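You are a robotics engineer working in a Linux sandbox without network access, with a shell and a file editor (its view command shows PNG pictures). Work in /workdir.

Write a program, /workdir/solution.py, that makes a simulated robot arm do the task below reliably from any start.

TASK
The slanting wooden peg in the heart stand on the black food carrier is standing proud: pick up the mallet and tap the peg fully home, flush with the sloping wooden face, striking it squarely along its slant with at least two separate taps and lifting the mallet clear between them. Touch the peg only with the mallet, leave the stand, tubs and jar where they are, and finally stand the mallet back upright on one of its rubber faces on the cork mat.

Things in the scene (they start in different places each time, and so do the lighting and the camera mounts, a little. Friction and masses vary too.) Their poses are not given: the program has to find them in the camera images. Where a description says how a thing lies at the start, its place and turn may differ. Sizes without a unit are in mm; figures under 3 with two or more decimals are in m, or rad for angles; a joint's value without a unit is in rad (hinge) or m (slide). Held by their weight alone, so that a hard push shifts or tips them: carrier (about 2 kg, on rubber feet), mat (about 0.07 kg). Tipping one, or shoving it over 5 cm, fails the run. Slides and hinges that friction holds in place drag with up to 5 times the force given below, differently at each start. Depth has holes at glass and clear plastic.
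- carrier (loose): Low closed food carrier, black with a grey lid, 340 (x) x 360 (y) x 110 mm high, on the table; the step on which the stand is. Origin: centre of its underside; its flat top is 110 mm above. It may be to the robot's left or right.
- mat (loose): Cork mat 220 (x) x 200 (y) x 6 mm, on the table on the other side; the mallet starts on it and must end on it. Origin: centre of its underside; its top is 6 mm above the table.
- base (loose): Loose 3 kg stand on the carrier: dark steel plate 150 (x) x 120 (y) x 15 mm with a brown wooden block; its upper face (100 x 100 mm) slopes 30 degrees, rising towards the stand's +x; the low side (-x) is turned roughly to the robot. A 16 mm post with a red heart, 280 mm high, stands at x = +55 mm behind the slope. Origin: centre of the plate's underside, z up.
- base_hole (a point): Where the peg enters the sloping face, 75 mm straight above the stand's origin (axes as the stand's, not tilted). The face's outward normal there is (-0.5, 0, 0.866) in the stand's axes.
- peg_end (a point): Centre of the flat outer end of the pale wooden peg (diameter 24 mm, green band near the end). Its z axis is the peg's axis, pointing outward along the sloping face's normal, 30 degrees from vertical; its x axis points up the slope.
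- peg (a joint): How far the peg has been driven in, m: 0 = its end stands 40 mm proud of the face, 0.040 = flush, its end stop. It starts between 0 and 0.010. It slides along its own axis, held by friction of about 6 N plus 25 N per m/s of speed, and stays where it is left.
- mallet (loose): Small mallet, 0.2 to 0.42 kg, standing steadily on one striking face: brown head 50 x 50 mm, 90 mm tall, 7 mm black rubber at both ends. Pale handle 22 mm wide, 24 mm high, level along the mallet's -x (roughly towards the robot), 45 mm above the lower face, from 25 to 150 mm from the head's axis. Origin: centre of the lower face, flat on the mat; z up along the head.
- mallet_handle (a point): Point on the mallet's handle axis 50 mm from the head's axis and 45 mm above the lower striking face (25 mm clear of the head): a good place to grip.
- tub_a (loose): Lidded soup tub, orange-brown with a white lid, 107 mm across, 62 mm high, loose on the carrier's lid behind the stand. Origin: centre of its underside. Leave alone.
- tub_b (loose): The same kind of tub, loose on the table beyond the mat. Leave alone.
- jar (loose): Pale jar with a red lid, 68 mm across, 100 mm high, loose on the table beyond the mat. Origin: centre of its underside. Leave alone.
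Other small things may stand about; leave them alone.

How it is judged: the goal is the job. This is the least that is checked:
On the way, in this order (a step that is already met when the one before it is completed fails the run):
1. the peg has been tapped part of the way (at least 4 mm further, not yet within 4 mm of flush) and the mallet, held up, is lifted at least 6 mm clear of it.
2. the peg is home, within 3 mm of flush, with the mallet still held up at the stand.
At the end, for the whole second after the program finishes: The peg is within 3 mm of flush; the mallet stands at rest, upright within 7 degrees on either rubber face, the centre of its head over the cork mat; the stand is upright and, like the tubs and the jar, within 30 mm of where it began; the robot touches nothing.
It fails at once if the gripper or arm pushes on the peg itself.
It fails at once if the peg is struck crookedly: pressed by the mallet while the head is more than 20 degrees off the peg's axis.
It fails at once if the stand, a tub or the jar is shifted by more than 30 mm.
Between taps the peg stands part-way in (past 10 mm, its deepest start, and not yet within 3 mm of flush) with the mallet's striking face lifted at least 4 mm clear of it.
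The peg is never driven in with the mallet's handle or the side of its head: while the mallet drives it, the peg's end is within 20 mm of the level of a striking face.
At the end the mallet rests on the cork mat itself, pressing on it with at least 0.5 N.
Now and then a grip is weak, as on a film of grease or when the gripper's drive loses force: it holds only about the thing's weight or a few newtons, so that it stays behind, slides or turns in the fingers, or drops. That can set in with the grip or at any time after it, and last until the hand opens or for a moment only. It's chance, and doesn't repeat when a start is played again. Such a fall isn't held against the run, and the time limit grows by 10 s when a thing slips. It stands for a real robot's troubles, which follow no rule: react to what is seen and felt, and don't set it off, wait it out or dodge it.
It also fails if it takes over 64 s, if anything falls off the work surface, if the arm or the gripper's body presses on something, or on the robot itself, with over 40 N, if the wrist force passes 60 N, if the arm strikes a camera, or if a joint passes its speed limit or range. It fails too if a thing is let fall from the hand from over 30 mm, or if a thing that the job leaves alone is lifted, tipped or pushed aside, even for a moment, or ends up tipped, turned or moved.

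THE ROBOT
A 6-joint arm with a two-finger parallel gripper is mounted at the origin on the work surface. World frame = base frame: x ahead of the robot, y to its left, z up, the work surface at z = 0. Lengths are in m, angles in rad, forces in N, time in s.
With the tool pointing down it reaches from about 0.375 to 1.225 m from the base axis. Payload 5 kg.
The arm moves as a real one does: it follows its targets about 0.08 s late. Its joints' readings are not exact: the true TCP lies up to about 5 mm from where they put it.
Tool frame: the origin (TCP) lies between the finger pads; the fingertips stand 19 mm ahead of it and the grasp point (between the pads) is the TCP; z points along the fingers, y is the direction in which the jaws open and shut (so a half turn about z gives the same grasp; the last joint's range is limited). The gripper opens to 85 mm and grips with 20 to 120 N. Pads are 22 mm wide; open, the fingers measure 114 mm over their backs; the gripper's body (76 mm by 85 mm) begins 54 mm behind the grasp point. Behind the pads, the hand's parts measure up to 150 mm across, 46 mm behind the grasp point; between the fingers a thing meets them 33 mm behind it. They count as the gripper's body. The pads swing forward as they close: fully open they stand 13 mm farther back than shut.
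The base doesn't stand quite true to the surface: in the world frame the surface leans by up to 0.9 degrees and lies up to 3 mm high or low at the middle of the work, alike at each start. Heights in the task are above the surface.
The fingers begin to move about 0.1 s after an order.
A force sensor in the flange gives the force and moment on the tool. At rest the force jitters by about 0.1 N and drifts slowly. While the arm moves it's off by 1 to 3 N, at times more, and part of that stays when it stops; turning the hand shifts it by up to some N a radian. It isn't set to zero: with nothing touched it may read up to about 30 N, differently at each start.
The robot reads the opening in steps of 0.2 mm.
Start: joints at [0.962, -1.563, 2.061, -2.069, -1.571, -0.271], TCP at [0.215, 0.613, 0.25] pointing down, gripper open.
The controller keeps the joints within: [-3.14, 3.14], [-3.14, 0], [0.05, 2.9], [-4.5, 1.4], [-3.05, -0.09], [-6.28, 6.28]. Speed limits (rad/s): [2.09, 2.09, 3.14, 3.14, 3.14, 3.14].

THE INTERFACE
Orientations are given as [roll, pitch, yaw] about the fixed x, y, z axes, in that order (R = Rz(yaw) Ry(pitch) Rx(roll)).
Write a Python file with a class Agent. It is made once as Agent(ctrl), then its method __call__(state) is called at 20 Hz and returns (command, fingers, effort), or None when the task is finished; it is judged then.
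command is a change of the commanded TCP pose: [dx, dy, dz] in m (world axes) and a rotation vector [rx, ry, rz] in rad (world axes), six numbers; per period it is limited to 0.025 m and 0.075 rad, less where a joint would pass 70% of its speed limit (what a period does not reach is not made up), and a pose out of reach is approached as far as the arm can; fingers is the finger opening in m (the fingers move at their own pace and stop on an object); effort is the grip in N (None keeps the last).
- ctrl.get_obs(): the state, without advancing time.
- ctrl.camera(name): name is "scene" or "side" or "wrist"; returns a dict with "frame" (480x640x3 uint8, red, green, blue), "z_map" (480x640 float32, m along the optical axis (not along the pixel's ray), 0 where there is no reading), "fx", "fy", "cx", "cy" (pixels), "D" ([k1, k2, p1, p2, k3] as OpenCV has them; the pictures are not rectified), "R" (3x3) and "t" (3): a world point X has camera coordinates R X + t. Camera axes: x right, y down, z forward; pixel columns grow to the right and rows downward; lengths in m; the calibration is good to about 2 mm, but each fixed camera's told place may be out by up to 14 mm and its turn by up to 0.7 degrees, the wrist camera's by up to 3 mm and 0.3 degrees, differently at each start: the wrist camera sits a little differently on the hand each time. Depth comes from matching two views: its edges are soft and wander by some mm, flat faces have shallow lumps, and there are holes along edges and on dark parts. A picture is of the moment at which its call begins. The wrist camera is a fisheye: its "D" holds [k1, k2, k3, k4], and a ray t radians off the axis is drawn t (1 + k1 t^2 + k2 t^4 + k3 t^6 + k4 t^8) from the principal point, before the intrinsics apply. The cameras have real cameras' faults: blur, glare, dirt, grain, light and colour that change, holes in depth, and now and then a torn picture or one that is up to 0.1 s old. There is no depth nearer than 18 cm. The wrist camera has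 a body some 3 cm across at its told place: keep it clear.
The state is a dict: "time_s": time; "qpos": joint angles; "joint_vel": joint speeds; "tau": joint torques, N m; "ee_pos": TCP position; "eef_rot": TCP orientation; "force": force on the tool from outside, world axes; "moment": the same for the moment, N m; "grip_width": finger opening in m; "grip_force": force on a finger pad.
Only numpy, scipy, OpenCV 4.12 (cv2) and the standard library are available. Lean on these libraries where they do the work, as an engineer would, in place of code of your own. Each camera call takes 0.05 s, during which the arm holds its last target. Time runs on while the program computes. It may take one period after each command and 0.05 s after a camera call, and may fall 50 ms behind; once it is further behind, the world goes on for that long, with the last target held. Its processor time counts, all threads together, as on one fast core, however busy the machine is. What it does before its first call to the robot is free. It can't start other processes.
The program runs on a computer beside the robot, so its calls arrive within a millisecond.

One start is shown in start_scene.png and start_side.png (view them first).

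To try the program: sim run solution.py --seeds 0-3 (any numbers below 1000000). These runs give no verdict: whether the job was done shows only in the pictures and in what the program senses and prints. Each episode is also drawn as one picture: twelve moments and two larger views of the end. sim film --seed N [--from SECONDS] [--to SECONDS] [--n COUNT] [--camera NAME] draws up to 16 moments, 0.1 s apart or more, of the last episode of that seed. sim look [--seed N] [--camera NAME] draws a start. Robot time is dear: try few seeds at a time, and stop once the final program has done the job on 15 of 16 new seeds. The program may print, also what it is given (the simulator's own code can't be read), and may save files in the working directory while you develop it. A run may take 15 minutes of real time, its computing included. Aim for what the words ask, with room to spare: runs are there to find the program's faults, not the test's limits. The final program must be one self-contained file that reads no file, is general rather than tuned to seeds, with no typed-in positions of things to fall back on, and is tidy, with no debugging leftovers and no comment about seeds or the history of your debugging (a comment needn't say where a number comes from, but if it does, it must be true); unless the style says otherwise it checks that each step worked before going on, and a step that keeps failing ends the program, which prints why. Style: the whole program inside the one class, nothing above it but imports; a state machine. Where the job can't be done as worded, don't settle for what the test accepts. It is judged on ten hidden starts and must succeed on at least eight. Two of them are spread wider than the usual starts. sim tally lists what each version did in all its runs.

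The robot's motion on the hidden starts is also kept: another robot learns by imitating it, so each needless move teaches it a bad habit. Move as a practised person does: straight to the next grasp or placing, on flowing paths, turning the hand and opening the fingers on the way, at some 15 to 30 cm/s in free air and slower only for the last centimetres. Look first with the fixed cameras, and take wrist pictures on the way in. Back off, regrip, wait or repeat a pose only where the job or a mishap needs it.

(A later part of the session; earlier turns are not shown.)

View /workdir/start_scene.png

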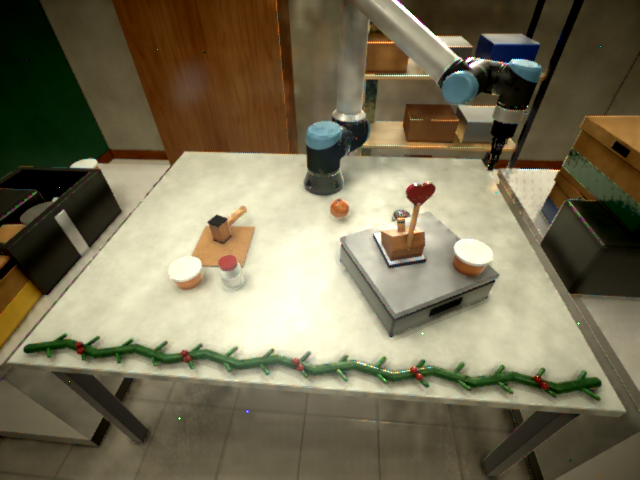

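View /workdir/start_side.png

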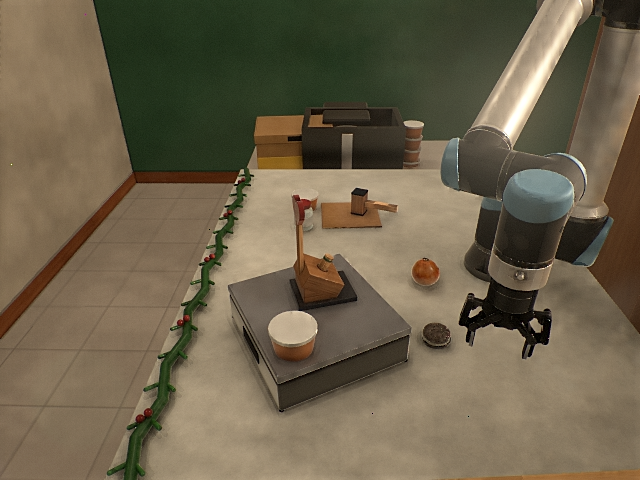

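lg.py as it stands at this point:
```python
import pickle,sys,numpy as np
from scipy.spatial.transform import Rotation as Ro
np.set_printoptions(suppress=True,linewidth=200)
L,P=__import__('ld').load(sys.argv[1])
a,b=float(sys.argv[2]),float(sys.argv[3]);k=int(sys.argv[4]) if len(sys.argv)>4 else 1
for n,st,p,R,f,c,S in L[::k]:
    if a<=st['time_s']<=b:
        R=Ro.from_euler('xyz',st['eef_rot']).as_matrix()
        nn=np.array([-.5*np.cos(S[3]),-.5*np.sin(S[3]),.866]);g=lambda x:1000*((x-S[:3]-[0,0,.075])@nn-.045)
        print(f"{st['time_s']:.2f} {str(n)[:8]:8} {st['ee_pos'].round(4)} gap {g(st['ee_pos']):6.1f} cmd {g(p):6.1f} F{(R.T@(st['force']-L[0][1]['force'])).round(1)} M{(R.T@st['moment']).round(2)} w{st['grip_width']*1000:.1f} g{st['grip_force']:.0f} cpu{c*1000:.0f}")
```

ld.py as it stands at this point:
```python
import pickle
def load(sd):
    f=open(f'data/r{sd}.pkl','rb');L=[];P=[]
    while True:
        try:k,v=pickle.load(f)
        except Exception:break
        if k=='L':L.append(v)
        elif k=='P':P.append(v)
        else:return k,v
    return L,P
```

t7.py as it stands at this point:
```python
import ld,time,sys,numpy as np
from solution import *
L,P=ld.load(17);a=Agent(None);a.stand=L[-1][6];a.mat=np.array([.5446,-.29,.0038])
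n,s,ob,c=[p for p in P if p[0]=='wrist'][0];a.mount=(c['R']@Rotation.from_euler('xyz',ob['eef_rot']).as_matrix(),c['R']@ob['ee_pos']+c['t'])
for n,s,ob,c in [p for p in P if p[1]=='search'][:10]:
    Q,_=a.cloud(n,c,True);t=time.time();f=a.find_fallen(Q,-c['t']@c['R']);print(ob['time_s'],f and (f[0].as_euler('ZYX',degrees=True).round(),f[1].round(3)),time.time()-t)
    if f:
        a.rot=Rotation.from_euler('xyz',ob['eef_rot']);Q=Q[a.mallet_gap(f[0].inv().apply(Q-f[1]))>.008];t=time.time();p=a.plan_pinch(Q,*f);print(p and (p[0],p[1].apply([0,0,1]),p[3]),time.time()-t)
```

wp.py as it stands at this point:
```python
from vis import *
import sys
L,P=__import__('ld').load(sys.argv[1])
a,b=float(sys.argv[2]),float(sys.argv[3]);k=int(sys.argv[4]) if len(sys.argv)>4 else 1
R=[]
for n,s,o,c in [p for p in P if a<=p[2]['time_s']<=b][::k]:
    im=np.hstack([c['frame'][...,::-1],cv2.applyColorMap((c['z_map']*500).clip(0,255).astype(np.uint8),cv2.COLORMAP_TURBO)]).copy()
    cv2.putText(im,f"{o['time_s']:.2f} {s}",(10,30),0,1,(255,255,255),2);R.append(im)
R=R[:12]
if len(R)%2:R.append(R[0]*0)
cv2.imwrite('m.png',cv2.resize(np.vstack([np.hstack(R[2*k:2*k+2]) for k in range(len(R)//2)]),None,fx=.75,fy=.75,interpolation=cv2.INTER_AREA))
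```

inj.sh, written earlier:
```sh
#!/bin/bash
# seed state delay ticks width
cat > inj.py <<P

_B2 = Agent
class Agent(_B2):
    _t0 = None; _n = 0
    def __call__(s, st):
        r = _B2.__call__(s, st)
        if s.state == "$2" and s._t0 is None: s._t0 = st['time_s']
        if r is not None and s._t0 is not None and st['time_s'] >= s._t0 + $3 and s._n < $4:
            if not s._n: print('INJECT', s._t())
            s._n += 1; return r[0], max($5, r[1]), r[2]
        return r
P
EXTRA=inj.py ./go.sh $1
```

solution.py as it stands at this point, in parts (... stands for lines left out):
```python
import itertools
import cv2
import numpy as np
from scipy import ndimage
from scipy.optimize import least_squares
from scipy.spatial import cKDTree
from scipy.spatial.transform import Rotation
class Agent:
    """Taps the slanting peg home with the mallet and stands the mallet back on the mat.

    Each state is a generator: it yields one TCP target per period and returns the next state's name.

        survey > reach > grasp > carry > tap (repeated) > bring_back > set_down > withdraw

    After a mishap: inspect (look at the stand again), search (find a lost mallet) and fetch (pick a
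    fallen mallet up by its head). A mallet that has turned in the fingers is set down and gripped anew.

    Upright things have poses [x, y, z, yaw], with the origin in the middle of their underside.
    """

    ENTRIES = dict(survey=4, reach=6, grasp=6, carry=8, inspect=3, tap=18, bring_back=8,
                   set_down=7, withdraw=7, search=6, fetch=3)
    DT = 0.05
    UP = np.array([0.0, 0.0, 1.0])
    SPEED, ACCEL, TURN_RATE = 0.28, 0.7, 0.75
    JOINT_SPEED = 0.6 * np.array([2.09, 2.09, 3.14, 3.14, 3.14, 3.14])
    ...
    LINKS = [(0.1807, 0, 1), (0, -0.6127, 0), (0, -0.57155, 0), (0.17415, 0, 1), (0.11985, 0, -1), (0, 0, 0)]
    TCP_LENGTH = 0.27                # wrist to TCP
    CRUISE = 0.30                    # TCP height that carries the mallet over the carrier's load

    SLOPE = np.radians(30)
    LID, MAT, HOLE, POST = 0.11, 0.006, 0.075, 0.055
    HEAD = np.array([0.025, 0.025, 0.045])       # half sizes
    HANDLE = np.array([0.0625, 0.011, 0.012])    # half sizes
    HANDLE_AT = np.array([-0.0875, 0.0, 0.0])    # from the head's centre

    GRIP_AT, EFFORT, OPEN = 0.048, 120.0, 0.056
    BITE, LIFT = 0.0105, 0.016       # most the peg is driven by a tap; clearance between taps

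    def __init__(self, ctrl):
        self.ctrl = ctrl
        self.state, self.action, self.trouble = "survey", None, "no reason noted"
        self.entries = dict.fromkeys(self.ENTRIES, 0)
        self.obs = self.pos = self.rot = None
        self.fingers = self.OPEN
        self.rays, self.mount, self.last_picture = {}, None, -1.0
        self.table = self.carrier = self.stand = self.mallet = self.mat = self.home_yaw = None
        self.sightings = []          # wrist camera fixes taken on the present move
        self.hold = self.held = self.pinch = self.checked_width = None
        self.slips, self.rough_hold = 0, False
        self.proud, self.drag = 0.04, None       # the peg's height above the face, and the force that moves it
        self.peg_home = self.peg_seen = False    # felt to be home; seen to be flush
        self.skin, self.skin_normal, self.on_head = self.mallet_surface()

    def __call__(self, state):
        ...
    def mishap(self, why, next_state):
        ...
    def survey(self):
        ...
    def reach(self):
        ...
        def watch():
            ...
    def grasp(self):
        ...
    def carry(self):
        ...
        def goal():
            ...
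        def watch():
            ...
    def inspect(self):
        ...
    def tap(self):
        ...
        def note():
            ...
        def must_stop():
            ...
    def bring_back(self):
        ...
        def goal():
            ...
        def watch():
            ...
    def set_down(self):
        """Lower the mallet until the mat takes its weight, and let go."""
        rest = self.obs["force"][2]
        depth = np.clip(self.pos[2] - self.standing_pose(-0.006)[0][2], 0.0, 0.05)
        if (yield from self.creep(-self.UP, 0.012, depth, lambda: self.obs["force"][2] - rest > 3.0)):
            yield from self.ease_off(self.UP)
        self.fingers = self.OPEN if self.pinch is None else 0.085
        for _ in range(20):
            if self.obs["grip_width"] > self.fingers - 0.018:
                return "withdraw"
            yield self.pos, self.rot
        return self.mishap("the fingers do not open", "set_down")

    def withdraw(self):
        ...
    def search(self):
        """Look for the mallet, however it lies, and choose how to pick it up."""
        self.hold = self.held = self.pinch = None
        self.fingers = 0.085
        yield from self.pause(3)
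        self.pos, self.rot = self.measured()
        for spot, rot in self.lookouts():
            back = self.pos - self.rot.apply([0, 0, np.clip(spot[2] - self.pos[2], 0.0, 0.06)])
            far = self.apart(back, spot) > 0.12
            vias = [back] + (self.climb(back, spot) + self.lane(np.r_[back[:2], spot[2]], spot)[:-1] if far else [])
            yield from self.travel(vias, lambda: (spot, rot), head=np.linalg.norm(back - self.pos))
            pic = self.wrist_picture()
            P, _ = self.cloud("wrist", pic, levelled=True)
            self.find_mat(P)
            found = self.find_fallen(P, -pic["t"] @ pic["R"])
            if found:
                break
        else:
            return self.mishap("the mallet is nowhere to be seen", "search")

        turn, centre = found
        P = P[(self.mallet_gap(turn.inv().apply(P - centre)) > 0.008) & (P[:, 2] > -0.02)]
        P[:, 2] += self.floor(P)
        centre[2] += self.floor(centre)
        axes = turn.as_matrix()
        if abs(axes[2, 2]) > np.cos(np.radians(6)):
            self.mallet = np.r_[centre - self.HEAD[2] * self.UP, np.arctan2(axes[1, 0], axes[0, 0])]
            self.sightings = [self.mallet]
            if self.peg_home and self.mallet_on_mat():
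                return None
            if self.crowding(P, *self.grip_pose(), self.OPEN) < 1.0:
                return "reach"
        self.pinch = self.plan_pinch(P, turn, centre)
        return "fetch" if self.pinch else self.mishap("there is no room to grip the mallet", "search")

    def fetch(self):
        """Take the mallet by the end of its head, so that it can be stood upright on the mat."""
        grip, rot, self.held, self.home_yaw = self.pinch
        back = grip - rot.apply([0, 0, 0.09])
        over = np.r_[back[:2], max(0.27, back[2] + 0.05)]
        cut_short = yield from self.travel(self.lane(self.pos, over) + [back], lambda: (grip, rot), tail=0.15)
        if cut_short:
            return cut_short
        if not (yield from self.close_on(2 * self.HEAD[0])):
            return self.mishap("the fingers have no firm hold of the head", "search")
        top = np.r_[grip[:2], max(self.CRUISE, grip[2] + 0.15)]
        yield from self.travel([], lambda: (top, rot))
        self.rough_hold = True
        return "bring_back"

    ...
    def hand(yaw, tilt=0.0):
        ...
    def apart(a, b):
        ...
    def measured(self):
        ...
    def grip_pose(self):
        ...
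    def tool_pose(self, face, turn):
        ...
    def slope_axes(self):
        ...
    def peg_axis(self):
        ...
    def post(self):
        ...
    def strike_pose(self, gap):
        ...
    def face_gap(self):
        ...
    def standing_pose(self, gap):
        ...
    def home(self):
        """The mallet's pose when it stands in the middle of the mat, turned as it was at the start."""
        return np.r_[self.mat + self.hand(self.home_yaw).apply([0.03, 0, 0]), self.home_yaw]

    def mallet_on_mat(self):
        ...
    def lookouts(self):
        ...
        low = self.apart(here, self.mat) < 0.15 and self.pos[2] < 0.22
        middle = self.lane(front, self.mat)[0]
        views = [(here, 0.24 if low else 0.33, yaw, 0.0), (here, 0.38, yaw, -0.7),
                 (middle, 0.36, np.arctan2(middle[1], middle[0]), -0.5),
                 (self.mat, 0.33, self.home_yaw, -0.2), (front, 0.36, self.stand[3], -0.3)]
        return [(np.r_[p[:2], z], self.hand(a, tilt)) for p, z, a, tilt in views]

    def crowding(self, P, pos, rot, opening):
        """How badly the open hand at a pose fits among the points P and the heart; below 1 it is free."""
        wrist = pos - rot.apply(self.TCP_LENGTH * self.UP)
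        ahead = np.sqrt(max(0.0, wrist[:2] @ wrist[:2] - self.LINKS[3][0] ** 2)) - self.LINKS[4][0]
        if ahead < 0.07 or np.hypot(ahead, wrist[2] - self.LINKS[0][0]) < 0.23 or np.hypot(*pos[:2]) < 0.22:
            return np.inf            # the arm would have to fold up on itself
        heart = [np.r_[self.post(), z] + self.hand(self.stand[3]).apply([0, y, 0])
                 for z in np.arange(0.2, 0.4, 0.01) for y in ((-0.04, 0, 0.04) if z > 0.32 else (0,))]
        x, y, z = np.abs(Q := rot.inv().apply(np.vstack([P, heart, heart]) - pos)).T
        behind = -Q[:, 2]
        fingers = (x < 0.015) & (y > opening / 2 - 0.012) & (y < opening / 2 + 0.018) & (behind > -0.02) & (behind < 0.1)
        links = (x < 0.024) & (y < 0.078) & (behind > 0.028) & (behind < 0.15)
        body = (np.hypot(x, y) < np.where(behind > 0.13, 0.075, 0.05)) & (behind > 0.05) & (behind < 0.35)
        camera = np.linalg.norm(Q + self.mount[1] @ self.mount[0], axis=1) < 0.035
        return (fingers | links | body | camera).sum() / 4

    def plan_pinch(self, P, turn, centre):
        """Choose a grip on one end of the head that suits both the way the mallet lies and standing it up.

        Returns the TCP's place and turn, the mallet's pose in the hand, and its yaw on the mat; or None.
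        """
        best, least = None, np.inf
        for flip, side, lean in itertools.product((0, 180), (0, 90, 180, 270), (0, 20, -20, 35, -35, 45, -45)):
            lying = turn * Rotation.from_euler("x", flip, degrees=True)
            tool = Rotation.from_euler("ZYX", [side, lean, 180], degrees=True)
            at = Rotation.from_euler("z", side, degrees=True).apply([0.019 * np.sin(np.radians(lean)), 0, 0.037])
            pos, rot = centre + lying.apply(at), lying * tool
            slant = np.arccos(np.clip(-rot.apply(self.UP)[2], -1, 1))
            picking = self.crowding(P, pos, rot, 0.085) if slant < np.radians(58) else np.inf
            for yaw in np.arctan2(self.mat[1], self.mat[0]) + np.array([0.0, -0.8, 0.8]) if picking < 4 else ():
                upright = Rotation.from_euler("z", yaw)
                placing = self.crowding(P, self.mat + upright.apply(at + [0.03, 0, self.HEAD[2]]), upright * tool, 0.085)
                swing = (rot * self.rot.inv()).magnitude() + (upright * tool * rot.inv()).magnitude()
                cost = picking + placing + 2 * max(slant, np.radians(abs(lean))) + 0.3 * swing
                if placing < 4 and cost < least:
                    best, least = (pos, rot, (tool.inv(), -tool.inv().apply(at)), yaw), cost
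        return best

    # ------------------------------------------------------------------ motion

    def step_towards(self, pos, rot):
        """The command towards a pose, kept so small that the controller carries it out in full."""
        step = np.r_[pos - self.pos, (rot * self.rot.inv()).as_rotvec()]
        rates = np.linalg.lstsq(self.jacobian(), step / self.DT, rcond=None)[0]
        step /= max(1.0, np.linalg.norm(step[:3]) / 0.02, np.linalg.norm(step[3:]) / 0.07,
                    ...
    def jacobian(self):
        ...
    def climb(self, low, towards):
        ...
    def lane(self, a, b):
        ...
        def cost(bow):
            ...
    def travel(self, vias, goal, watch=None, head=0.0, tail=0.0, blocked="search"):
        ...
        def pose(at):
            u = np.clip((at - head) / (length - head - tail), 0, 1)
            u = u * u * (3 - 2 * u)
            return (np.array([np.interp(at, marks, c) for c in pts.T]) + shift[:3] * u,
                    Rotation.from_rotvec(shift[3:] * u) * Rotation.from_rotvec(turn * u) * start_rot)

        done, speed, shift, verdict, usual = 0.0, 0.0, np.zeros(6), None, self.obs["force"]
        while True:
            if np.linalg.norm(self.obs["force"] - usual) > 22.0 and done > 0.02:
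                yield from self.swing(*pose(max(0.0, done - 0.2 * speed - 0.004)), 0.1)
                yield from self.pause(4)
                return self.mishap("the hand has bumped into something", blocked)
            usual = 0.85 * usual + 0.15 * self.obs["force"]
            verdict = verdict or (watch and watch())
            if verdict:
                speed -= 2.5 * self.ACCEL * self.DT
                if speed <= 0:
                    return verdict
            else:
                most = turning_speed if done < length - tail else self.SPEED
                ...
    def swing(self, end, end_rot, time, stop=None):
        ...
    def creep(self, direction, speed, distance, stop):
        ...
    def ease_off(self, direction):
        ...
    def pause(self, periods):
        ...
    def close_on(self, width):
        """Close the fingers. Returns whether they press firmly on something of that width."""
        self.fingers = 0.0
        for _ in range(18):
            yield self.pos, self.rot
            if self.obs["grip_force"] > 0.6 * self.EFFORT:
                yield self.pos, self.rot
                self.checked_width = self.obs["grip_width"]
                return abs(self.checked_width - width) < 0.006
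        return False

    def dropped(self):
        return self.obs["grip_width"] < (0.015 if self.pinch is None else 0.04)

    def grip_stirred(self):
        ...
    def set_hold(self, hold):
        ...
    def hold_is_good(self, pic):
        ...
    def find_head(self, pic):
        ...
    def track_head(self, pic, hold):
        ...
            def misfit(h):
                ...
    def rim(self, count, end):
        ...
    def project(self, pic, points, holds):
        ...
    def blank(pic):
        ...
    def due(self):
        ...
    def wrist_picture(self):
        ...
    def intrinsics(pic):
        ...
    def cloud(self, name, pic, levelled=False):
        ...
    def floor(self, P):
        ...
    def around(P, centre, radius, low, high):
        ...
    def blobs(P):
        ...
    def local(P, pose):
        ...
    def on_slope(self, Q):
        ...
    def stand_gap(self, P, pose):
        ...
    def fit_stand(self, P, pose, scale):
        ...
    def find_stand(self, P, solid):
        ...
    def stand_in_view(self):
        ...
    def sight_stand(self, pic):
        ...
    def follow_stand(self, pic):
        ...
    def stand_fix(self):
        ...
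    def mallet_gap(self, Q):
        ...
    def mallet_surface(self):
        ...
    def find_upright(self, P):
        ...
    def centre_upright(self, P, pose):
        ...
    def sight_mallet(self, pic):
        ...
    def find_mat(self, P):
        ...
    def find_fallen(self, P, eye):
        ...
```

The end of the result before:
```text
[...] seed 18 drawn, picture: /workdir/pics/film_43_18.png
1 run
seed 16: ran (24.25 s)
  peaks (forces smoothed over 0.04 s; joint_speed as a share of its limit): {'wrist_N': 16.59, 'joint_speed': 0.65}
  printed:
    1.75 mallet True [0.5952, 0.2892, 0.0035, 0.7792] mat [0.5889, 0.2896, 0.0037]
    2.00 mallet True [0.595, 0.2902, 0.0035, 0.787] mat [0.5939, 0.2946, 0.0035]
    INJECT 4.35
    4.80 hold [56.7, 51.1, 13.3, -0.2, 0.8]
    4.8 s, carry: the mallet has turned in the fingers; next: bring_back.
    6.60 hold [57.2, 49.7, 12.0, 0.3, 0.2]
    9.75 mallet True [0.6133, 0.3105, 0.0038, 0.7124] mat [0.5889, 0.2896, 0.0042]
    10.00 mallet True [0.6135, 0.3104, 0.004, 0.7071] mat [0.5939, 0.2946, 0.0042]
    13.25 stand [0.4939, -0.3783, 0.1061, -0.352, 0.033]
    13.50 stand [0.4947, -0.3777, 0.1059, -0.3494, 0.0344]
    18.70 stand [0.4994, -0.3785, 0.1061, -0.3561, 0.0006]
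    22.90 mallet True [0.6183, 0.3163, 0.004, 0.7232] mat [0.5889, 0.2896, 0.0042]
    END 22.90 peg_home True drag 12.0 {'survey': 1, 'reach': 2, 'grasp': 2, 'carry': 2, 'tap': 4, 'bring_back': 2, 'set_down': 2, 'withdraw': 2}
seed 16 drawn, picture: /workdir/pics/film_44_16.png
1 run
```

```bash
cd /workdir; python3 lg.py 17 38.6 42 3 | cut -c1-140;python3 lg.py 17 41 42 | cut -c1-140; sim film --seed 17 --from 38.6 --to 41.2 --n 12 --camera side; cat > t7.py <<'E'
import ld,time,sys,numpy as np
from solution import *
np.set_printoptions(suppress=True,precision=3)
L,P=ld.load(17);a=Agent(None);a.stand=L[-1][6];a.mat=np.array([.5446,-.29,.0038])
print([l[1]['qpos'] for l in L[-40::13]], Rotation.from_euler('xyz',L[-1][1]['eef_rot']).as_matrix())
n,s,ob,c=[p for p in P if p[0]=='wrist'][0];a.mount=(c['R']@Rotation.from_euler('xyz',ob['eef_rot']).as_matrix(),c['R']@ob['ee_pos']+c['t'])
cr=a.crowding
def crowd(P,pos,rot,o):
    r=cr(P,pos,rot,o);print('  ',pos,rot.apply([0,0,1]),rot.apply([1,0,0]),r);return r
a.crowding=crowd
for n,s,ob,c in [p for p in P if p[1]=='search'][1:2]:
    Q,_=a.cloud(n,c,True);t=time.time();f=a.find_fallen(Q,-c['t']@c['R']);print(ob['time_s'],f and (f[0].as_matrix(),f[1].round(3)),time.time()-t)
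    if f:
        a.rot=Rotation.from_euler('xyz',ob['eef_rot']);Q=Q[a.mallet_gap(f[0].inv().apply(Q-f[1]))>.008];t=time.time();p=a.plan_pinch(Q,*f);print(p and (p[0],p[1].apply([0,0,1]),p[3]),time.time()-t)
E
OMP_NUM_THREADS=1 python3 t7.py
```

View /workdir/pics/film_42_17.png

```text
39.08 fetch    [0.4224 0.0782 0.3794] gap  177.8 cmd  178.0 F[1.5 1.4 0. ] M[-0.19  0.85 -0.42] w85.0 g0 cpu1
39.23 fetch    [0.4154 0.0883 0.3735] gap  178.0 cmd  178.5 F[ 2.3  1.6 -2. ] M[-0.2   0.86 -0.42] w85.0 g0 cpu0
39.38 fetch    [0.4003 0.1101 0.3609] gap  178.6 cmd  179.3 F[ 3.8  1.  -2.1] M[-0.19  0.83 -0.44] w85.0 g0 cpu0
39.53 fetch    [0.3791 0.1404 0.3432] gap  179.4 cmd  180.1 F[2.5 0.6 0.7] M[-0.09  0.85 -0.41] w85.0 g0 cpu0
39.68 fetch    [0.3574 0.1715 0.3251] gap  180.2 cmd  180.9 F[1.  1.9 1.3] M[-0.11  0.88 -0.41] w85.0 g0 cpu0
39.83 fetch    [0.3357 0.2025 0.3071] gap  181.0 cmd  181.7 F[ 3.6  0.9 -0.1] M[-0.16  0.92 -0.39] w85.0 g0 cpu0
39.98 fetch    [0.3141 0.2335 0.2889] gap  181.8 cmd  175.9 F[ 1.5 -0.5 -1. ] M[-0.16  0.88 -0.4 ] w85.0 g0 cpu0
40.13 fetch    [0.2979 0.2572 0.2612] gap  170.2 cmd  146.3 F[ 0.4 -0.5 -0.1] M[-0.06  0.76 -0.39] w85.0 g0 cpu0
40.28 fetch    [0.2923 0.2648 0.2206] gap  139.2 cmd  111.2 F[1.3 0.  1.1] M[-0.18  0.93 -0.37] w85.0 g0 cpu0
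40.43 fetch    [0.2912 0.2663 0.1787] gap  103.7 cmd   75.9 F[ 2.2  2.  -0.2] M[-0.23  1.01 -0.36] w85.0 g0 cpu0
40.58 fetch    [0.288  0.2668 0.1372] gap   69.3 cmd   46.8 F[2.8 2.6 0.3] M[-0.23  1.07 -0.37] w85.0 g0 cpu0
40.73 fetch    [0.2789 0.2681 0.101 ] gap   42.4 cmd   28.5 F[ 2.4  0.7 -0. ] M[-0.24  1.09 -0.37] w85.0 g0 cpu1
40.88 fetch    [0.264  0.2702 0.0744] gap   26.5 cmd   20.6 F[ 3.9 -0.2 -0.5] M[-0.23  1.07 -0.39] w85.0 g0 cpu0
41.03 fetch    [0.2476 0.2727 0.057 ] gap   19.4 cmd   15.5 F[0.8 1.4 0.2] M[-0.21  0.99 -0.37] w85.0 g0 cpu0
41.18 fetch    [0.2355 0.2744 0.045 ] gap   14.8 cmd   12.4 F[ 1.9  1.  -1.6] M[-0.24  0.97 -0.38] w85.0 g0 cpu1
41.03 fetch    [0.2476 0.2727 0.057 ] gap   19.4 cmd   15.5 F[0.8 1.4 0.2] M[-0.21  0.99 -0.37] w85.0 g0 cpu0
41.08 fetch    [0.243  0.2733 0.0525] gap   17.7 cmd   14.3 F[1.9 0.1 0.6] M[-0.22  0.98 -0.38] w85.0 g0 cpu0
41.13 fetch    [0.239  0.2739 0.0485] gap   16.2 cmd   13.2 F[ 3.   1.1 -0.9] M[-0.24  0.97 -0.38] w85.0 g0 cpu0
41.18 fetch    [0.2355 0.2744 0.045 ] gap   14.8 cmd   12.4 F[ 1.9  1.  -1.6] M[-0.24  0.97 -0.38] w85.0 g0 cpu1
41.23 fetch    [0.2337 0.2751 0.0427] gap   13.8 cmd   14.6 F[-50.7  22.4 -78.3] M[ -2.48 -12.83  -2.6 ] w85.0 g46 cpu0
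picture: /workdir/pics/part_3_17.png
[array([-0.085, -1.697,  1.937, -1.128, -1.738, -0.201]), array([ 0.089, -1.724,  2.105, -1.202, -1.498,  0.085]), array([ 0.131, -1.579,  2.313, -1.536, -1.375,  0.219]), array([ 0.165, -1.482,  2.464, -1.79 , -1.351,  0.243])] [[ 0.695 -0.16  -0.701]
 [-0.122 -0.987  0.104]
 [-0.708  0.013 -0.706]]
16.1167 (array([[-0.011,  0.219,  0.976],
       [ 0.009,  0.976, -0.219],
       [-1.   ,  0.007, -0.012]]), array([0.189, 0.281, 0.025])) 0.3377952575683594
   [0.225 0.272 0.036] [-0.805  0.185 -0.563] [ 0.551 -0.118 -0.826] 29.75
   [0.225 0.272 0.038] [-0.697  0.161 -0.698] [ 0.682 -0.148 -0.716] 5.0
   [0.225 0.272 0.036] [-0.805  0.185 -0.563] [-0.551  0.118  0.826] 29.75
   [0.225 0.272 0.038] [-0.697  0.161 -0.698] [-0.682  0.148  0.716] 5.0
   [0.153 0.289 0.036] [ 0.793 -0.174 -0.584] [-0.568  0.133 -0.812] inf
   [0.153 0.288 0.039] [ 0.682 -0.148 -0.716] [-0.697  0.161 -0.698] inf
   [0.153 0.289 0.036] [ 0.793 -0.174 -0.584] [ 0.568 -0.133  0.812] inf
   [0.153 0.288 0.039] [ 0.682 -0.148 -0.716] [ 0.697 -0.161  0.698] inf
None 0.00837087631225586
```

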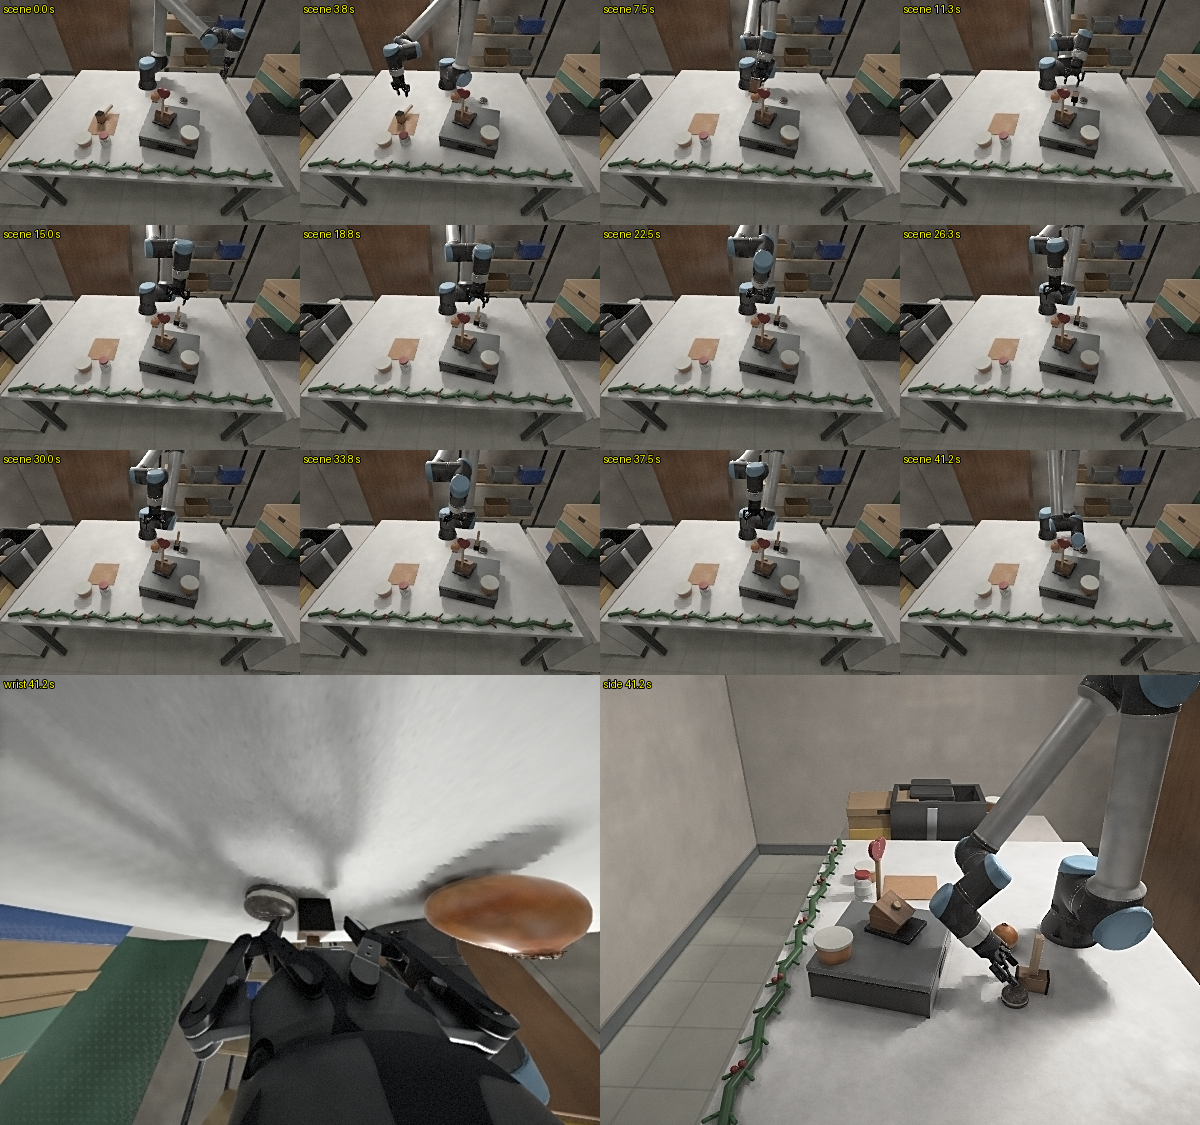

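```bash
cd /workdir; python3 - <<'E'
s=open('solution.py').read()
def rep(a,b):
    global s
    assert s.count(a)==1,(s.count(a),a)
    s=s.replace(a,b)
a=s.index("        best, least = None, np.inf\n        for flip");b=s.index("    # ------------------------------------------------------------------ motion")
s=s[:a]+'''        best, least = None, np.inf
        for flip, side, lean, outward in itertools.product((0, 180), (0, 90, 180, 270), (0, 20, -20, 35, -35, 45, -45),
                                                           (0.019, 0.028, 0.036)):
            lying = turn * Rotation.from_euler("x", flip, degrees=True)
            tool = Rotation.from_euler("ZYX", [side, lean, 180], degrees=True)
            at = Rotation.from_euler("z", side, degrees=True).apply([outward * np.sin(np.radians(lean)), 0, 0.037])
            pos, rot = centre + lying.apply(at), lying * tool
            slant = np.arccos(np.clip(-rot.apply(self.UP)[2], -1, 1))
            if slant > np.radians(58) or not self.has_room(P, pos, rot, self.OPEN_FOR_HEAD):
                continue
            for yaw in np.arctan2(self.mat[1], self.mat[0]) + np.array([0.0, -0.8, 0.8]):
                upright = Rotation.from_euler("z", yaw)
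                swing = (rot * self.rot.inv()).magnitude() + (upright * tool * rot.inv()).magnitude()
                cost = 2 * max(slant, np.radians(abs(lean))) + 0.3 * swing + 50 * outward
                placed = self.mat + upright.apply(at + [self.OFF_MIDDLE, 0, self.HEAD[2]])
                if cost < least and self.has_room(P, placed, upright * tool, self.OPEN_FOR_HEAD):
                    best, least = (pos, rot, (tool.inv(), -tool.inv().apply(at)), yaw), cost
        return best

'''+s[b:]
rep('''    def crowding(self, P, pos, rot, opening):
        """How badly the open hand at a pose fits among the points P and the heart; below 1 it is free."""''','''    def has_room(self, P, pos, rot, opening):
        """Whether the arm can put the open hand at a pose, clear of the points P and of the heart."""''')
rep("return np.inf            # the arm","return False             # the arm")
rep("np.vstack([P, heart, heart])","np.vstack([P, heart])")
rep('''        return (fingers | links | body | camera).sum() / 4''','''        inside = fingers | links | body | camera
        return inside[:len(P)].sum() < 3 and not inside[len(P):].any()''')
rep("self.crowding(P, *self.grip_pose(), self.OPEN) < 1.0","self.has_room(P, *self.grip_pose(), self.OPEN)")
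rep('''    GRIP_AT, EFFORT, OPEN = 0.048, 120.0, 0.056
''','''    GRIP_AT, EFFORT = 0.048, 120.0   # the grip's distance from the head's axis, and its force
    OPEN, OPEN_FOR_HEAD = 0.056, 0.068
    OFF_MIDDLE = 0.03                # the head stands this far past the mat's middle, the handle on the near side
''')
rep(".apply([0.03, 0, 0]), self.home_yaw]",".apply([self.OFF_MIDDLE, 0, 0]), self.home_yaw]")
rep("self.fingers = self.OPEN if self.pinch is None else 0.085","self.fingers = self.OPEN if self.pinch is None else self.OPEN_FOR_HEAD")
rep('''self.obs["grip_width"] > self.fingers - 0.018''','''self.obs["grip_width"] > min(self.fingers - 0.005, self.checked_width + 0.014)''')
rep('''        cut_short = yield from self.travel(self.lane(self.pos, over) + [back], lambda: (grip, rot), tail=0.15)
        if cut_short:
            return cut_short
''','''        self.fingers, ahead = self.OPEN_FOR_HEAD, rot.apply(self.UP)
        vias = self.lane(self.pos, over) + [back]
        cut_short = yield from self.travel(vias, lambda: (grip - 0.02 * ahead, rot), tail=0.13)
        if cut_short:
            return cut_short
        rest = self.obs["force"]
        if (yield from self.creep(ahead, 0.025, 0.02, lambda: np.linalg.norm(self.obs["force"] - rest) > 6.0)):
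            yield from self.ease_off(-ahead)
''')
open('solution.py','w').write(s)
E
./inj.sh 17 tap 1.1 12 0.03; ./inj.sh 19 carry 2.0 6 0.03;  ./inj.sh 20 bring_back 0.5 6 0.03
```

```text
seed 17: ran (44.88 s, 4.88 s of it while the program computed)
  peaks (forces smoothed over 0.04 s; joint_speed as a share of its limit): {'wrist_N': 9.84, 'joint_speed': 0.45}
  printed:
    3.40 mallet True [0.5315, -0.3107, 0.0035, -0.352] mat [0.5496, -0.2955, 0.0037]
    3.65 mallet True [0.5323, -0.3108, 0.0038, -0.3468] mat [0.5446, -0.2905, 0.0039]
    6.50 stand [0.5841, 0.1615, 0.1081, -0.4454, 0.0322]
    6.75 stand [0.584, 0.1611, 0.1084, -0.4485, 0.0317]
    INJECT 9.55
    9.85 hold [-2.2, 41.8, 14.2, 0.3, -2.5]
    9.8 s, tap: the mallet has turned in the fingers; next: bring_back.
    10.3 s, bring_back: the mallet has swung in the fingers; next: bring_back.
    10.7 s, bring_back: the mallet is gone from the fingers; next: search.
    12.50 fallen None
    16.11 fallen None
    17.65 fallen (array([-134.,   89.,   56.]), array([0.192, 0.283, 0.024]))
    17.6 s, search: there is no room to grip the mallet; next: search.
    18.92 fallen None
    22.60 fallen (array([-104.,   89.,  -94.]), array([0.192, 0.282, 0.025]))
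    22.6 s, search: there is no room to grip the mallet; next: search.
    24.17 fallen None
    27.77 fallen (array([-117.,   89., -105.]), array([0.192, 0.282, 0.025]))
    27.8 s, search: there is no room to grip the mallet; next: search.
    29.30 fallen None
    32.92 fallen (array([-108.,   88.,   82.]), array([0.192, 0.281, 0.025]))
    32.9 s, search: there is no room to grip the mallet; next: search.
    34.45 fallen None
    38.07 fallen (array([-116.,   89., -106.]), array([0.192, 0.282, 0.025]))
    38.1 s, search: there is no room to grip the mallet; next: search.
    39.59 fallen None
    43.20 fallen (array([-119.,   89.,   71.]), array([0.192, 0.281, 0.025]))
    43.2 s, search: there is no room to grip the mallet; next: search.
    Giving up: 'search' keeps failing (there is no room to grip the mallet).
    END 43.20 peg_home False drag 10.1 {'survey': 1, 'reach': 1, 'grasp': 1, 'carry': 1, 'tap': 2, 'bring_back': 2, 'search': 7}
seed 17 drawn, picture: /workdir/pics/film_45_17.png
1 run
seed 19: ran (39.68 s, 5.03 s of it while the program computed)
  peaks (forces smoothed over 0.04 s; joint_speed as a share of its limit): {'wrist_N': 6.95, 'joint_speed': 0.64}
  printed:
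    1.75 mallet True [0.4584, 0.3367, 0.0051, -0.8104] mat [0.4619, 0.3296, 0.0057]
    2.00 mallet True [0.4594, 0.3362, 0.0052, -0.8091] mat [0.4669, 0.3246, 0.0057]
    5.70 stand [0.4957, -0.1557, 0.1072, 0.1416, 0.0328]
    5.95 stand [0.4968, -0.1555, 0.1069, 0.1343, 0.0328]
    INJECT 6.10
    6.25 hold [0.4, 46.3, 4.6, 1.4, -0.8]
    6.5 s, carry: the mallet has turned in the fingers; next: bring_back.
    6.8 s, bring_back: the mallet is gone from the fingers; next: search.
    8.10 fallen None
    11.77 fallen (array([28., -0., 90.]), array([0.245, 0.081, 0.024]))
    11.8 s, search: there is no room to grip the mallet; next: search.
    13.35 fallen None
    17.02 fallen (array([28., -0., 90.]), array([0.245, 0.081, 0.025]))
    17.0 s, search: there is no room to grip the mallet; next: search.
    18.59 fallen None
    22.24 fallen (array([28.,  0., 90.]), array([0.245, 0.081, 0.025]))
    22.2 s, search: there is no room to grip the mallet; next: search.
    23.80 fallen None
    27.44 fallen (array([28.,  0., 90.]), array([0.245, 0.081, 0.024]))
    27.4 s, search: there is no room to grip the mallet; next: search.
    29.03 fallen None
    32.70 fallen (array([28., -0., 90.]), array([0.245, 0.081, 0.025]))
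    32.7 s, search: there is no room to grip the mallet; next: search.
    34.30 fallen None
    37.92 fallen (array([28., -0., 91.]), array([0.245, 0.08 , 0.025]))
    37.9 s, search: there is no room to grip the mallet; next: search.
    Giving up: 'search' keeps failing (there is no room to grip the mallet).
    END 37.92 peg_home False drag None {'survey': 1, 'reach': 1, 'grasp': 1, 'carry': 1, 'bring_back': 1, 'search': 7}
seed 19 drawn, picture: /workdir/pics/film_46_19.png
1 run
seed 20: ran (23.78 s, 0.48 s of it while the program computed)
  peaks (forces smoothed over 0.04 s; joint_speed as a share of its limit): {'wrist_N': 19.28, 'joint_speed': 0.37}
  printed:
    1.40 mallet True [0.4292, 0.2771, 0.0034, 0.2568] mat [0.4782, 0.2435, 0.0028]
    1.65 mallet True [0.4287, 0.2773, 0.0032, 0.2621] mat [0.4732, 0.2485, 0.0027]
    5.05 stand [0.6269, -0.2637, 0.1042, -0.3236, 0.0396]
    5.30 stand [0.6266, -0.2634, 0.1042, -0.31, 0.0394]
    INJECT 9.70
    9.85 hold [2.3, 44.3, 0.3, -0.7, 1.8]
    10.1 s, bring_back: the mallet has swung in the fingers; next: bring_back.
    10.4 s, bring_back: the mallet is gone from the fingers; next: search.
    12.75 fallen (array([-112.,   -0.,   -0.]), array([ 0.526, -0.201,  0.156]))
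    13.28 mallet True [0.5258, -0.1997, 0.1065, -1.972] mat [0.4732, 0.2585, 0.0046]
    17.63 stand [0.632, -0.2608, 0.1061, -0.3157, 0.0011]
    22.43 mallet True [0.5032, 0.2634, 0.0037, 0.1894] mat [0.4782, 0.2535, 0.004]
    END 22.43 peg_home True drag 12.4 {'survey': 1, 'reach': 2, 'grasp': 2, 'carry': 1, 'tap': 4, 'bring_back': 3, 'set_down': 1, 'withdraw': 1, 'search': 1}
seed 20 drawn, picture: /workdir/pics/film_47_20.png
1 run
```

```bash
cd /workdir; python3 - <<'E'
s=open('solution.py').read()
def rep(a,b):
    global s
    assert s.count(a)==1,(s.count(a),a)
    s=s.replace(a,b)
a=s.index("    def plan_pinch(");b=s.index("    # ------------------------------------------------------------------ motion")
s=s[:a]+'''    def pinches(self):
        """Grips for a fallen mallet, in its own axes: (tool's turn, TCP, width gripped, handicap)."""
        for side, lean, outward in itertools.product((0, 90, 180, 270), (0, 20, -20, 35, -35, 45, -45), (0.019, 0.028, 0.036)):
            at = Rotation.from_euler("z", side, degrees=True).apply([outward * np.sin(np.radians(lean)), 0, 0.037])
            yield Rotation.from_euler("ZYX", [side, lean, 180], degrees=True), at, 2 * self.HEAD[0], 50 * outward
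        for side, lean in itertools.product((0, 180), (0, -35, -45, 35)):
            tool = Rotation.from_euler("YZX", [lean, side, 180], degrees=True)
            yield tool, np.array([-0.075 if lean > 0 else -0.06, 0, 0.006]), 2 * self.HANDLE[1], 1.2

    def plan_pinch(self, P, turn, centre):
        """Choose a grip that suits both the way the mallet lies and standing it up on the mat.

        Returns the TCP's pose, the width gripped, the mallet's pose in the hand and its yaw on the mat; or None.
        """
        best, least = None, np.inf
        for flip, (tool, at, width, handicap) in itertools.product((0, np.pi), self.pinches()):
            lying = turn * Rotation.from_euler("x", flip)
            pos, rot = centre + lying.apply(at), lying * tool
            slant = max(np.arccos(np.clip(-r.apply(self.UP)[2], -1, 1)) for r in (rot, tool))
            if slant > np.radians(58) or not self.has_room(P, pos, rot, width + self.PLAY):
                continue
            for yaw in np.arctan2(self.mat[1], self.mat[0]) + np.array([0.0, -0.8, 0.8]):
                upright = Rotation.from_euler("z", yaw)
                swing = (rot * self.rot.inv()).magnitude() + (upright * tool * rot.inv()).magnitude()
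                cost = 2 * slant + 0.3 * swing + handicap
                placed = self.mat + upright.apply(at + [self.OFF_MIDDLE, 0, self.HEAD[2]])
                if cost < least and self.has_room(P, placed, upright * tool, width + self.PLAY):
                    best, least = (pos, rot, width, (tool.inv(), -tool.inv().apply(at)), yaw), cost
        return best

'''+s[b:]
rep("(0, -35, -45, 35)","(0, -35, -45)")
rep("[-0.075 if lean > 0 else -0.06, 0, 0.006]","[-0.06, 0, 0.006]")
rep("    OPEN, OPEN_FOR_HEAD = 0.056, 0.068\n","    OPEN, PLAY = 0.056, 0.02         # opening for the handle; spare opening where there is little room\n")
rep("self.fingers = self.OPEN if self.pinch is None else self.OPEN_FOR_HEAD","self.fingers = max(self.OPEN, self.width + self.PLAY)")
rep("min(self.fingers - 0.005, self.checked_width + 0.014)","self.width + 0.013")
rep("grip, rot, self.held, self.home_yaw = self.pinch","grip, rot, width, self.held, self.home_yaw = self.pinch")
rep("self.fingers, ahead = self.OPEN_FOR_HEAD,","self.fingers, ahead = width + self.PLAY,")
rep("self.close_on(2 * self.HEAD[0])","self.close_on(width)")
rep("no firm hold of the head","no firm hold of the fallen mallet")
rep("Take the mallet by the end of its head, so","Pick up a mallet that lies awkwardly, in such a way")
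rep('''        self.fingers = 0.0
''','''        self.fingers, self.width = 0.0, width
''')
rep('''< (0.015 if self.pinch is None else 0.04)''','''< 0.7 * self.width''')
rep("self.pinch = self.checked_width = None","self.pinch = self.width = self.checked_width = None")
rep("- self.LINKS[0][0]) < 0.23","- self.LINKS[0][0]) < 0.18")
rep("fetch (pick a\n    fallen mallet up by its head)","fetch (pick up\n    one that has fallen over)")
open('solution.py','w').write(s)
E
cat > t7.py <<'E'
import ld,time,sys,numpy as np
from solution import *
np.set_printoptions(suppress=True,precision=3)
for sd,m in[(17,[.5446,-.29,.0038]),(19,[.467,.325,.0057])]:
  L,P=ld.load(sd);a=Agent(None);a.stand=L[-1][6];a.mat=np.array(m)
  n,s,ob,c=[p for p in P if p[0]=='wrist'][0];a.mount=(c['R']@Rotation.from_euler('xyz',ob['eef_rot']).as_matrix(),c['R']@ob['ee_pos']+c['t'])
  for n,s,ob,c in [p for p in P if p[1]=='search'][:5]:
    Q,_=a.cloud(n,c,True);f=a.find_fallen(Q,-c['t']@c['R'])
    if f:
        a.rot=Rotation.from_euler('xyz',ob['eef_rot']);Q=Q[a.mallet_gap(f[0].inv().apply(Q-f[1]))>.008];t=time.time();p=a.plan_pinch(Q,*f);print(sd,p and (p[0],p[1].apply([0,0,1]),p[2],p[4]),time.time()-t)
E
OMP_NUM_THREADS=1 python3 t7.py; python3 wp.py 19 8 14
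```

View /workdir/m.png

```text
17 (array([0.198, 0.282, 0.084]), array([-0.7  ,  0.126, -0.703]), np.float64(0.022), np.float64(-0.4893090281273729)) 0.03264570236206055
17 (array([0.198, 0.282, 0.085]), array([-0.699,  0.112, -0.706]), np.float64(0.022), np.float64(-0.4893090281273729)) 0.029224634170532227
19 (array([0.263, 0.048, 0.038]), array([-0.334,  0.628, -0.703]), np.float64(0.05), np.float64(0.6079901900769855)) 0.025937557220458984
19 (array([0.263, 0.048, 0.038]), array([-0.335,  0.628, -0.702]), np.float64(0.05), np.float64(0.6079901900769855)) 0.025353431701660156
```

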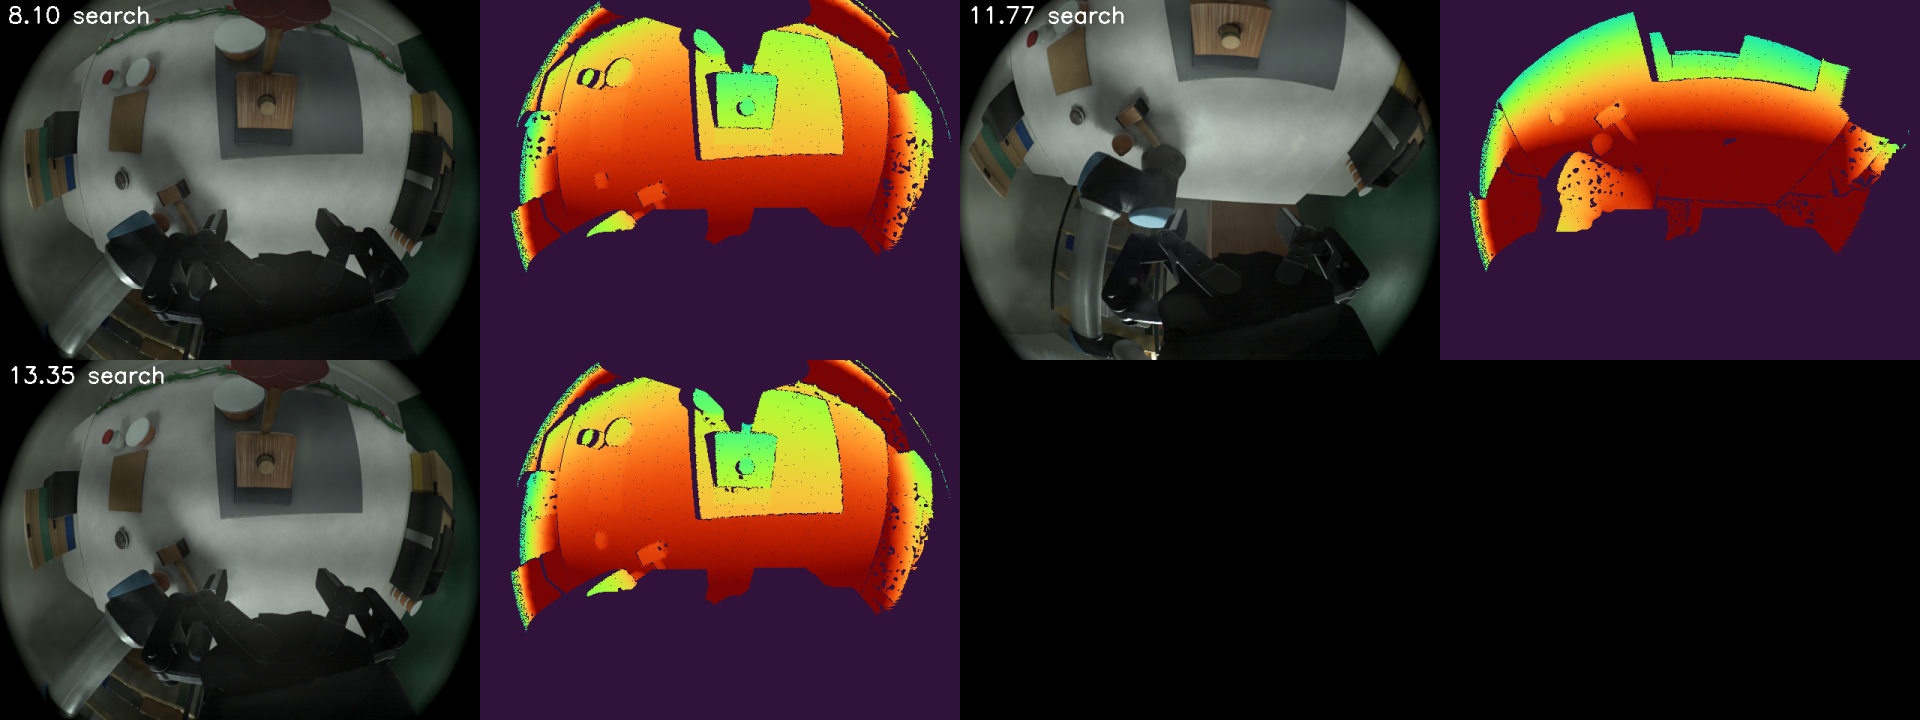

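```bash
cd /workdir; python3 - <<'E'
s=open('solution.py').read()
def rep(a,b):
    global s
    assert s.count(a)==1,(s.count(a),a)
    s=s.replace(a,b)
rep("most = turning_speed if done < length - tail else self.SPEED","most = np.sqrt(turning_speed ** 2 + self.ACCEL * max(0.0, head - done)) if done < length - tail else np.inf")
rep("head=np.linalg.norm(back - self.pos))","head=0.7 * np.linalg.norm(back - self.pos))")
rep("            back = self.pos - self.rot.apply([0, 0, np.clip(spot[2] - self.pos[2], 0.0, 0.06)])","            back = self.pos - self.rot.apply([0, 0, np.clip(self.CRUISE - self.pos[2], 0.0, 0.06)])")
open('solution.py','w').write(s)
E
./inj.sh 17 tap 1.1 12 0.03; ./inj.sh 19 carry 2.0 6 0.03
```

```text
seed 17: ran (36.79 s, 0.74 s of it while the program computed)
  peaks (forces smoothed over 0.04 s; joint_speed as a share of its limit): {'wrist_N': 15.62, 'joint_speed': 0.57}
  printed:
    3.40 mallet True [0.5315, -0.3107, 0.0035, -0.352] mat [0.5496, -0.2955, 0.0037]
    3.65 mallet True [0.5323, -0.3108, 0.0038, -0.3468] mat [0.5446, -0.2905, 0.0039]
    6.50 stand [0.5841, 0.1615, 0.1081, -0.4454, 0.0322]
    6.75 stand [0.584, 0.1611, 0.1084, -0.4485, 0.0317]
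    INJECT 9.55
    9.85 hold [-2.2, 41.8, 14.2, 0.3, -2.5]
    9.8 s, tap: the mallet has turned in the fingers; next: bring_back.
    10.3 s, bring_back: the mallet has swung in the fingers; next: bring_back.
    10.7 s, bring_back: the mallet is gone from the fingers; next: search.
    11.65 fallen None
    13.13 fallen (array([-140.,   89., -130.]), array([0.189, 0.282, 0.025]))
    24.34 mallet True [0.579, -0.3207, 0.0039, -0.5179] mat [0.5346, -0.2905, 0.0047]
    24.59 mallet True [0.5787, -0.3207, 0.0039, -0.5208] mat [0.5296, -0.2855, 0.0046]
    27.19 stand [0.584, 0.1618, 0.1081, -0.4517, 0.0138]
    27.44 stand [0.5832, 0.1613, 0.1078, -0.4423, 0.0145]
    31.79 stand [0.5835, 0.1607, 0.1084, -0.471, 0.0015]
    35.44 mallet True [0.5577, -0.3007, 0.004, -0.5088] mat [0.5446, -0.2905, 0.0044]
    END 35.44 peg_home True drag 9.9 {'survey': 1, 'reach': 2, 'grasp': 2, 'carry': 2, 'tap': 4, 'bring_back': 4, 'set_down': 2, 'withdraw': 2, 'search': 1, 'fetch': 1}
seed 17 drawn, picture: /workdir/pics/film_48_17.png
1 run
seed 19: ran (37.72 s, 1.27 s of it while the program computed)
  peaks (forces smoothed over 0.04 s; joint_speed as a share of its limit): {'wrist_N': 32.21, 'joint_speed': 0.64}
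  printed:
    1.75 mallet True [0.4584, 0.3367, 0.0051, -0.8104] mat [0.4619, 0.3296, 0.0057]
    2.00 mallet True [0.4594, 0.3362, 0.0052, -0.8091] mat [0.4669, 0.3246, 0.0057]
    5.70 stand [0.4957, -0.1557, 0.1072, 0.1416, 0.0328]
    5.95 stand [0.4968, -0.1555, 0.1069, 0.1343, 0.0328]
    INJECT 6.10
    6.25 hold [0.4, 46.3, 4.6, 1.4, -0.8]
    6.5 s, carry: the mallet has turned in the fingers; next: bring_back.
    6.8 s, bring_back: the mallet is gone from the fingers; next: search.
    7.95 fallen None
    9.43 fallen (array([28., -0., 89.]), array([0.245, 0.08 , 0.024]))
    14.5 s, fetch: the hand has bumped into something; next: search.
    22.23 mallet False [0.4604, 0.3632, 0.0043, 0.6679] mat [0.4369, 0.3446, 0.0043]
    22.23 mallet False [0.4604, 0.3632, 0.0043, 0.6679] mat [0.4369, 0.3446, 0.0043]
    22.2 s, withdraw: the mallet is not seen standing on the mat; next: search.
    23.12 fallen (array([40.,  0.,  0.]), array([0.482, 0.334, 0.051]))
    23.67 mallet True [0.4827, 0.3353, 0.0046, 0.6797] mat [0.4669, 0.3346, 0.0052]
    26.67 stand False
    26.92 hold [-5.1, 51.6, 2.7, 0.7, -0.6]
    26.92 stand [0.4957, -0.1554, 0.1063, 0.1272, 0.0328]
    27.17 hold [0.6, 47.3, 0.1, 0.5, -0.6]
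    27.17 stand [0.497, -0.1553, 0.1065, 0.1342, 0.0337]
    32.62 stand [0.5023, -0.1567, 0.106, 0.1494, 0.0006]
    36.37 mallet True [0.4917, 0.3539, 0.0047, 0.6513] mat [0.4619, 0.3296, 0.0053]
    END 36.37 peg_home True drag 12.3 {'survey': 1, 'reach': 2, 'grasp': 2, 'carry': 2, 'tap': 4, 'bring_back': 3, 'set_down': 2, 'withdraw': 2, 'search': 2, 'fetch': 1}
seed 19 drawn, picture: /workdir/pics/film_49_19.png
1 run
```

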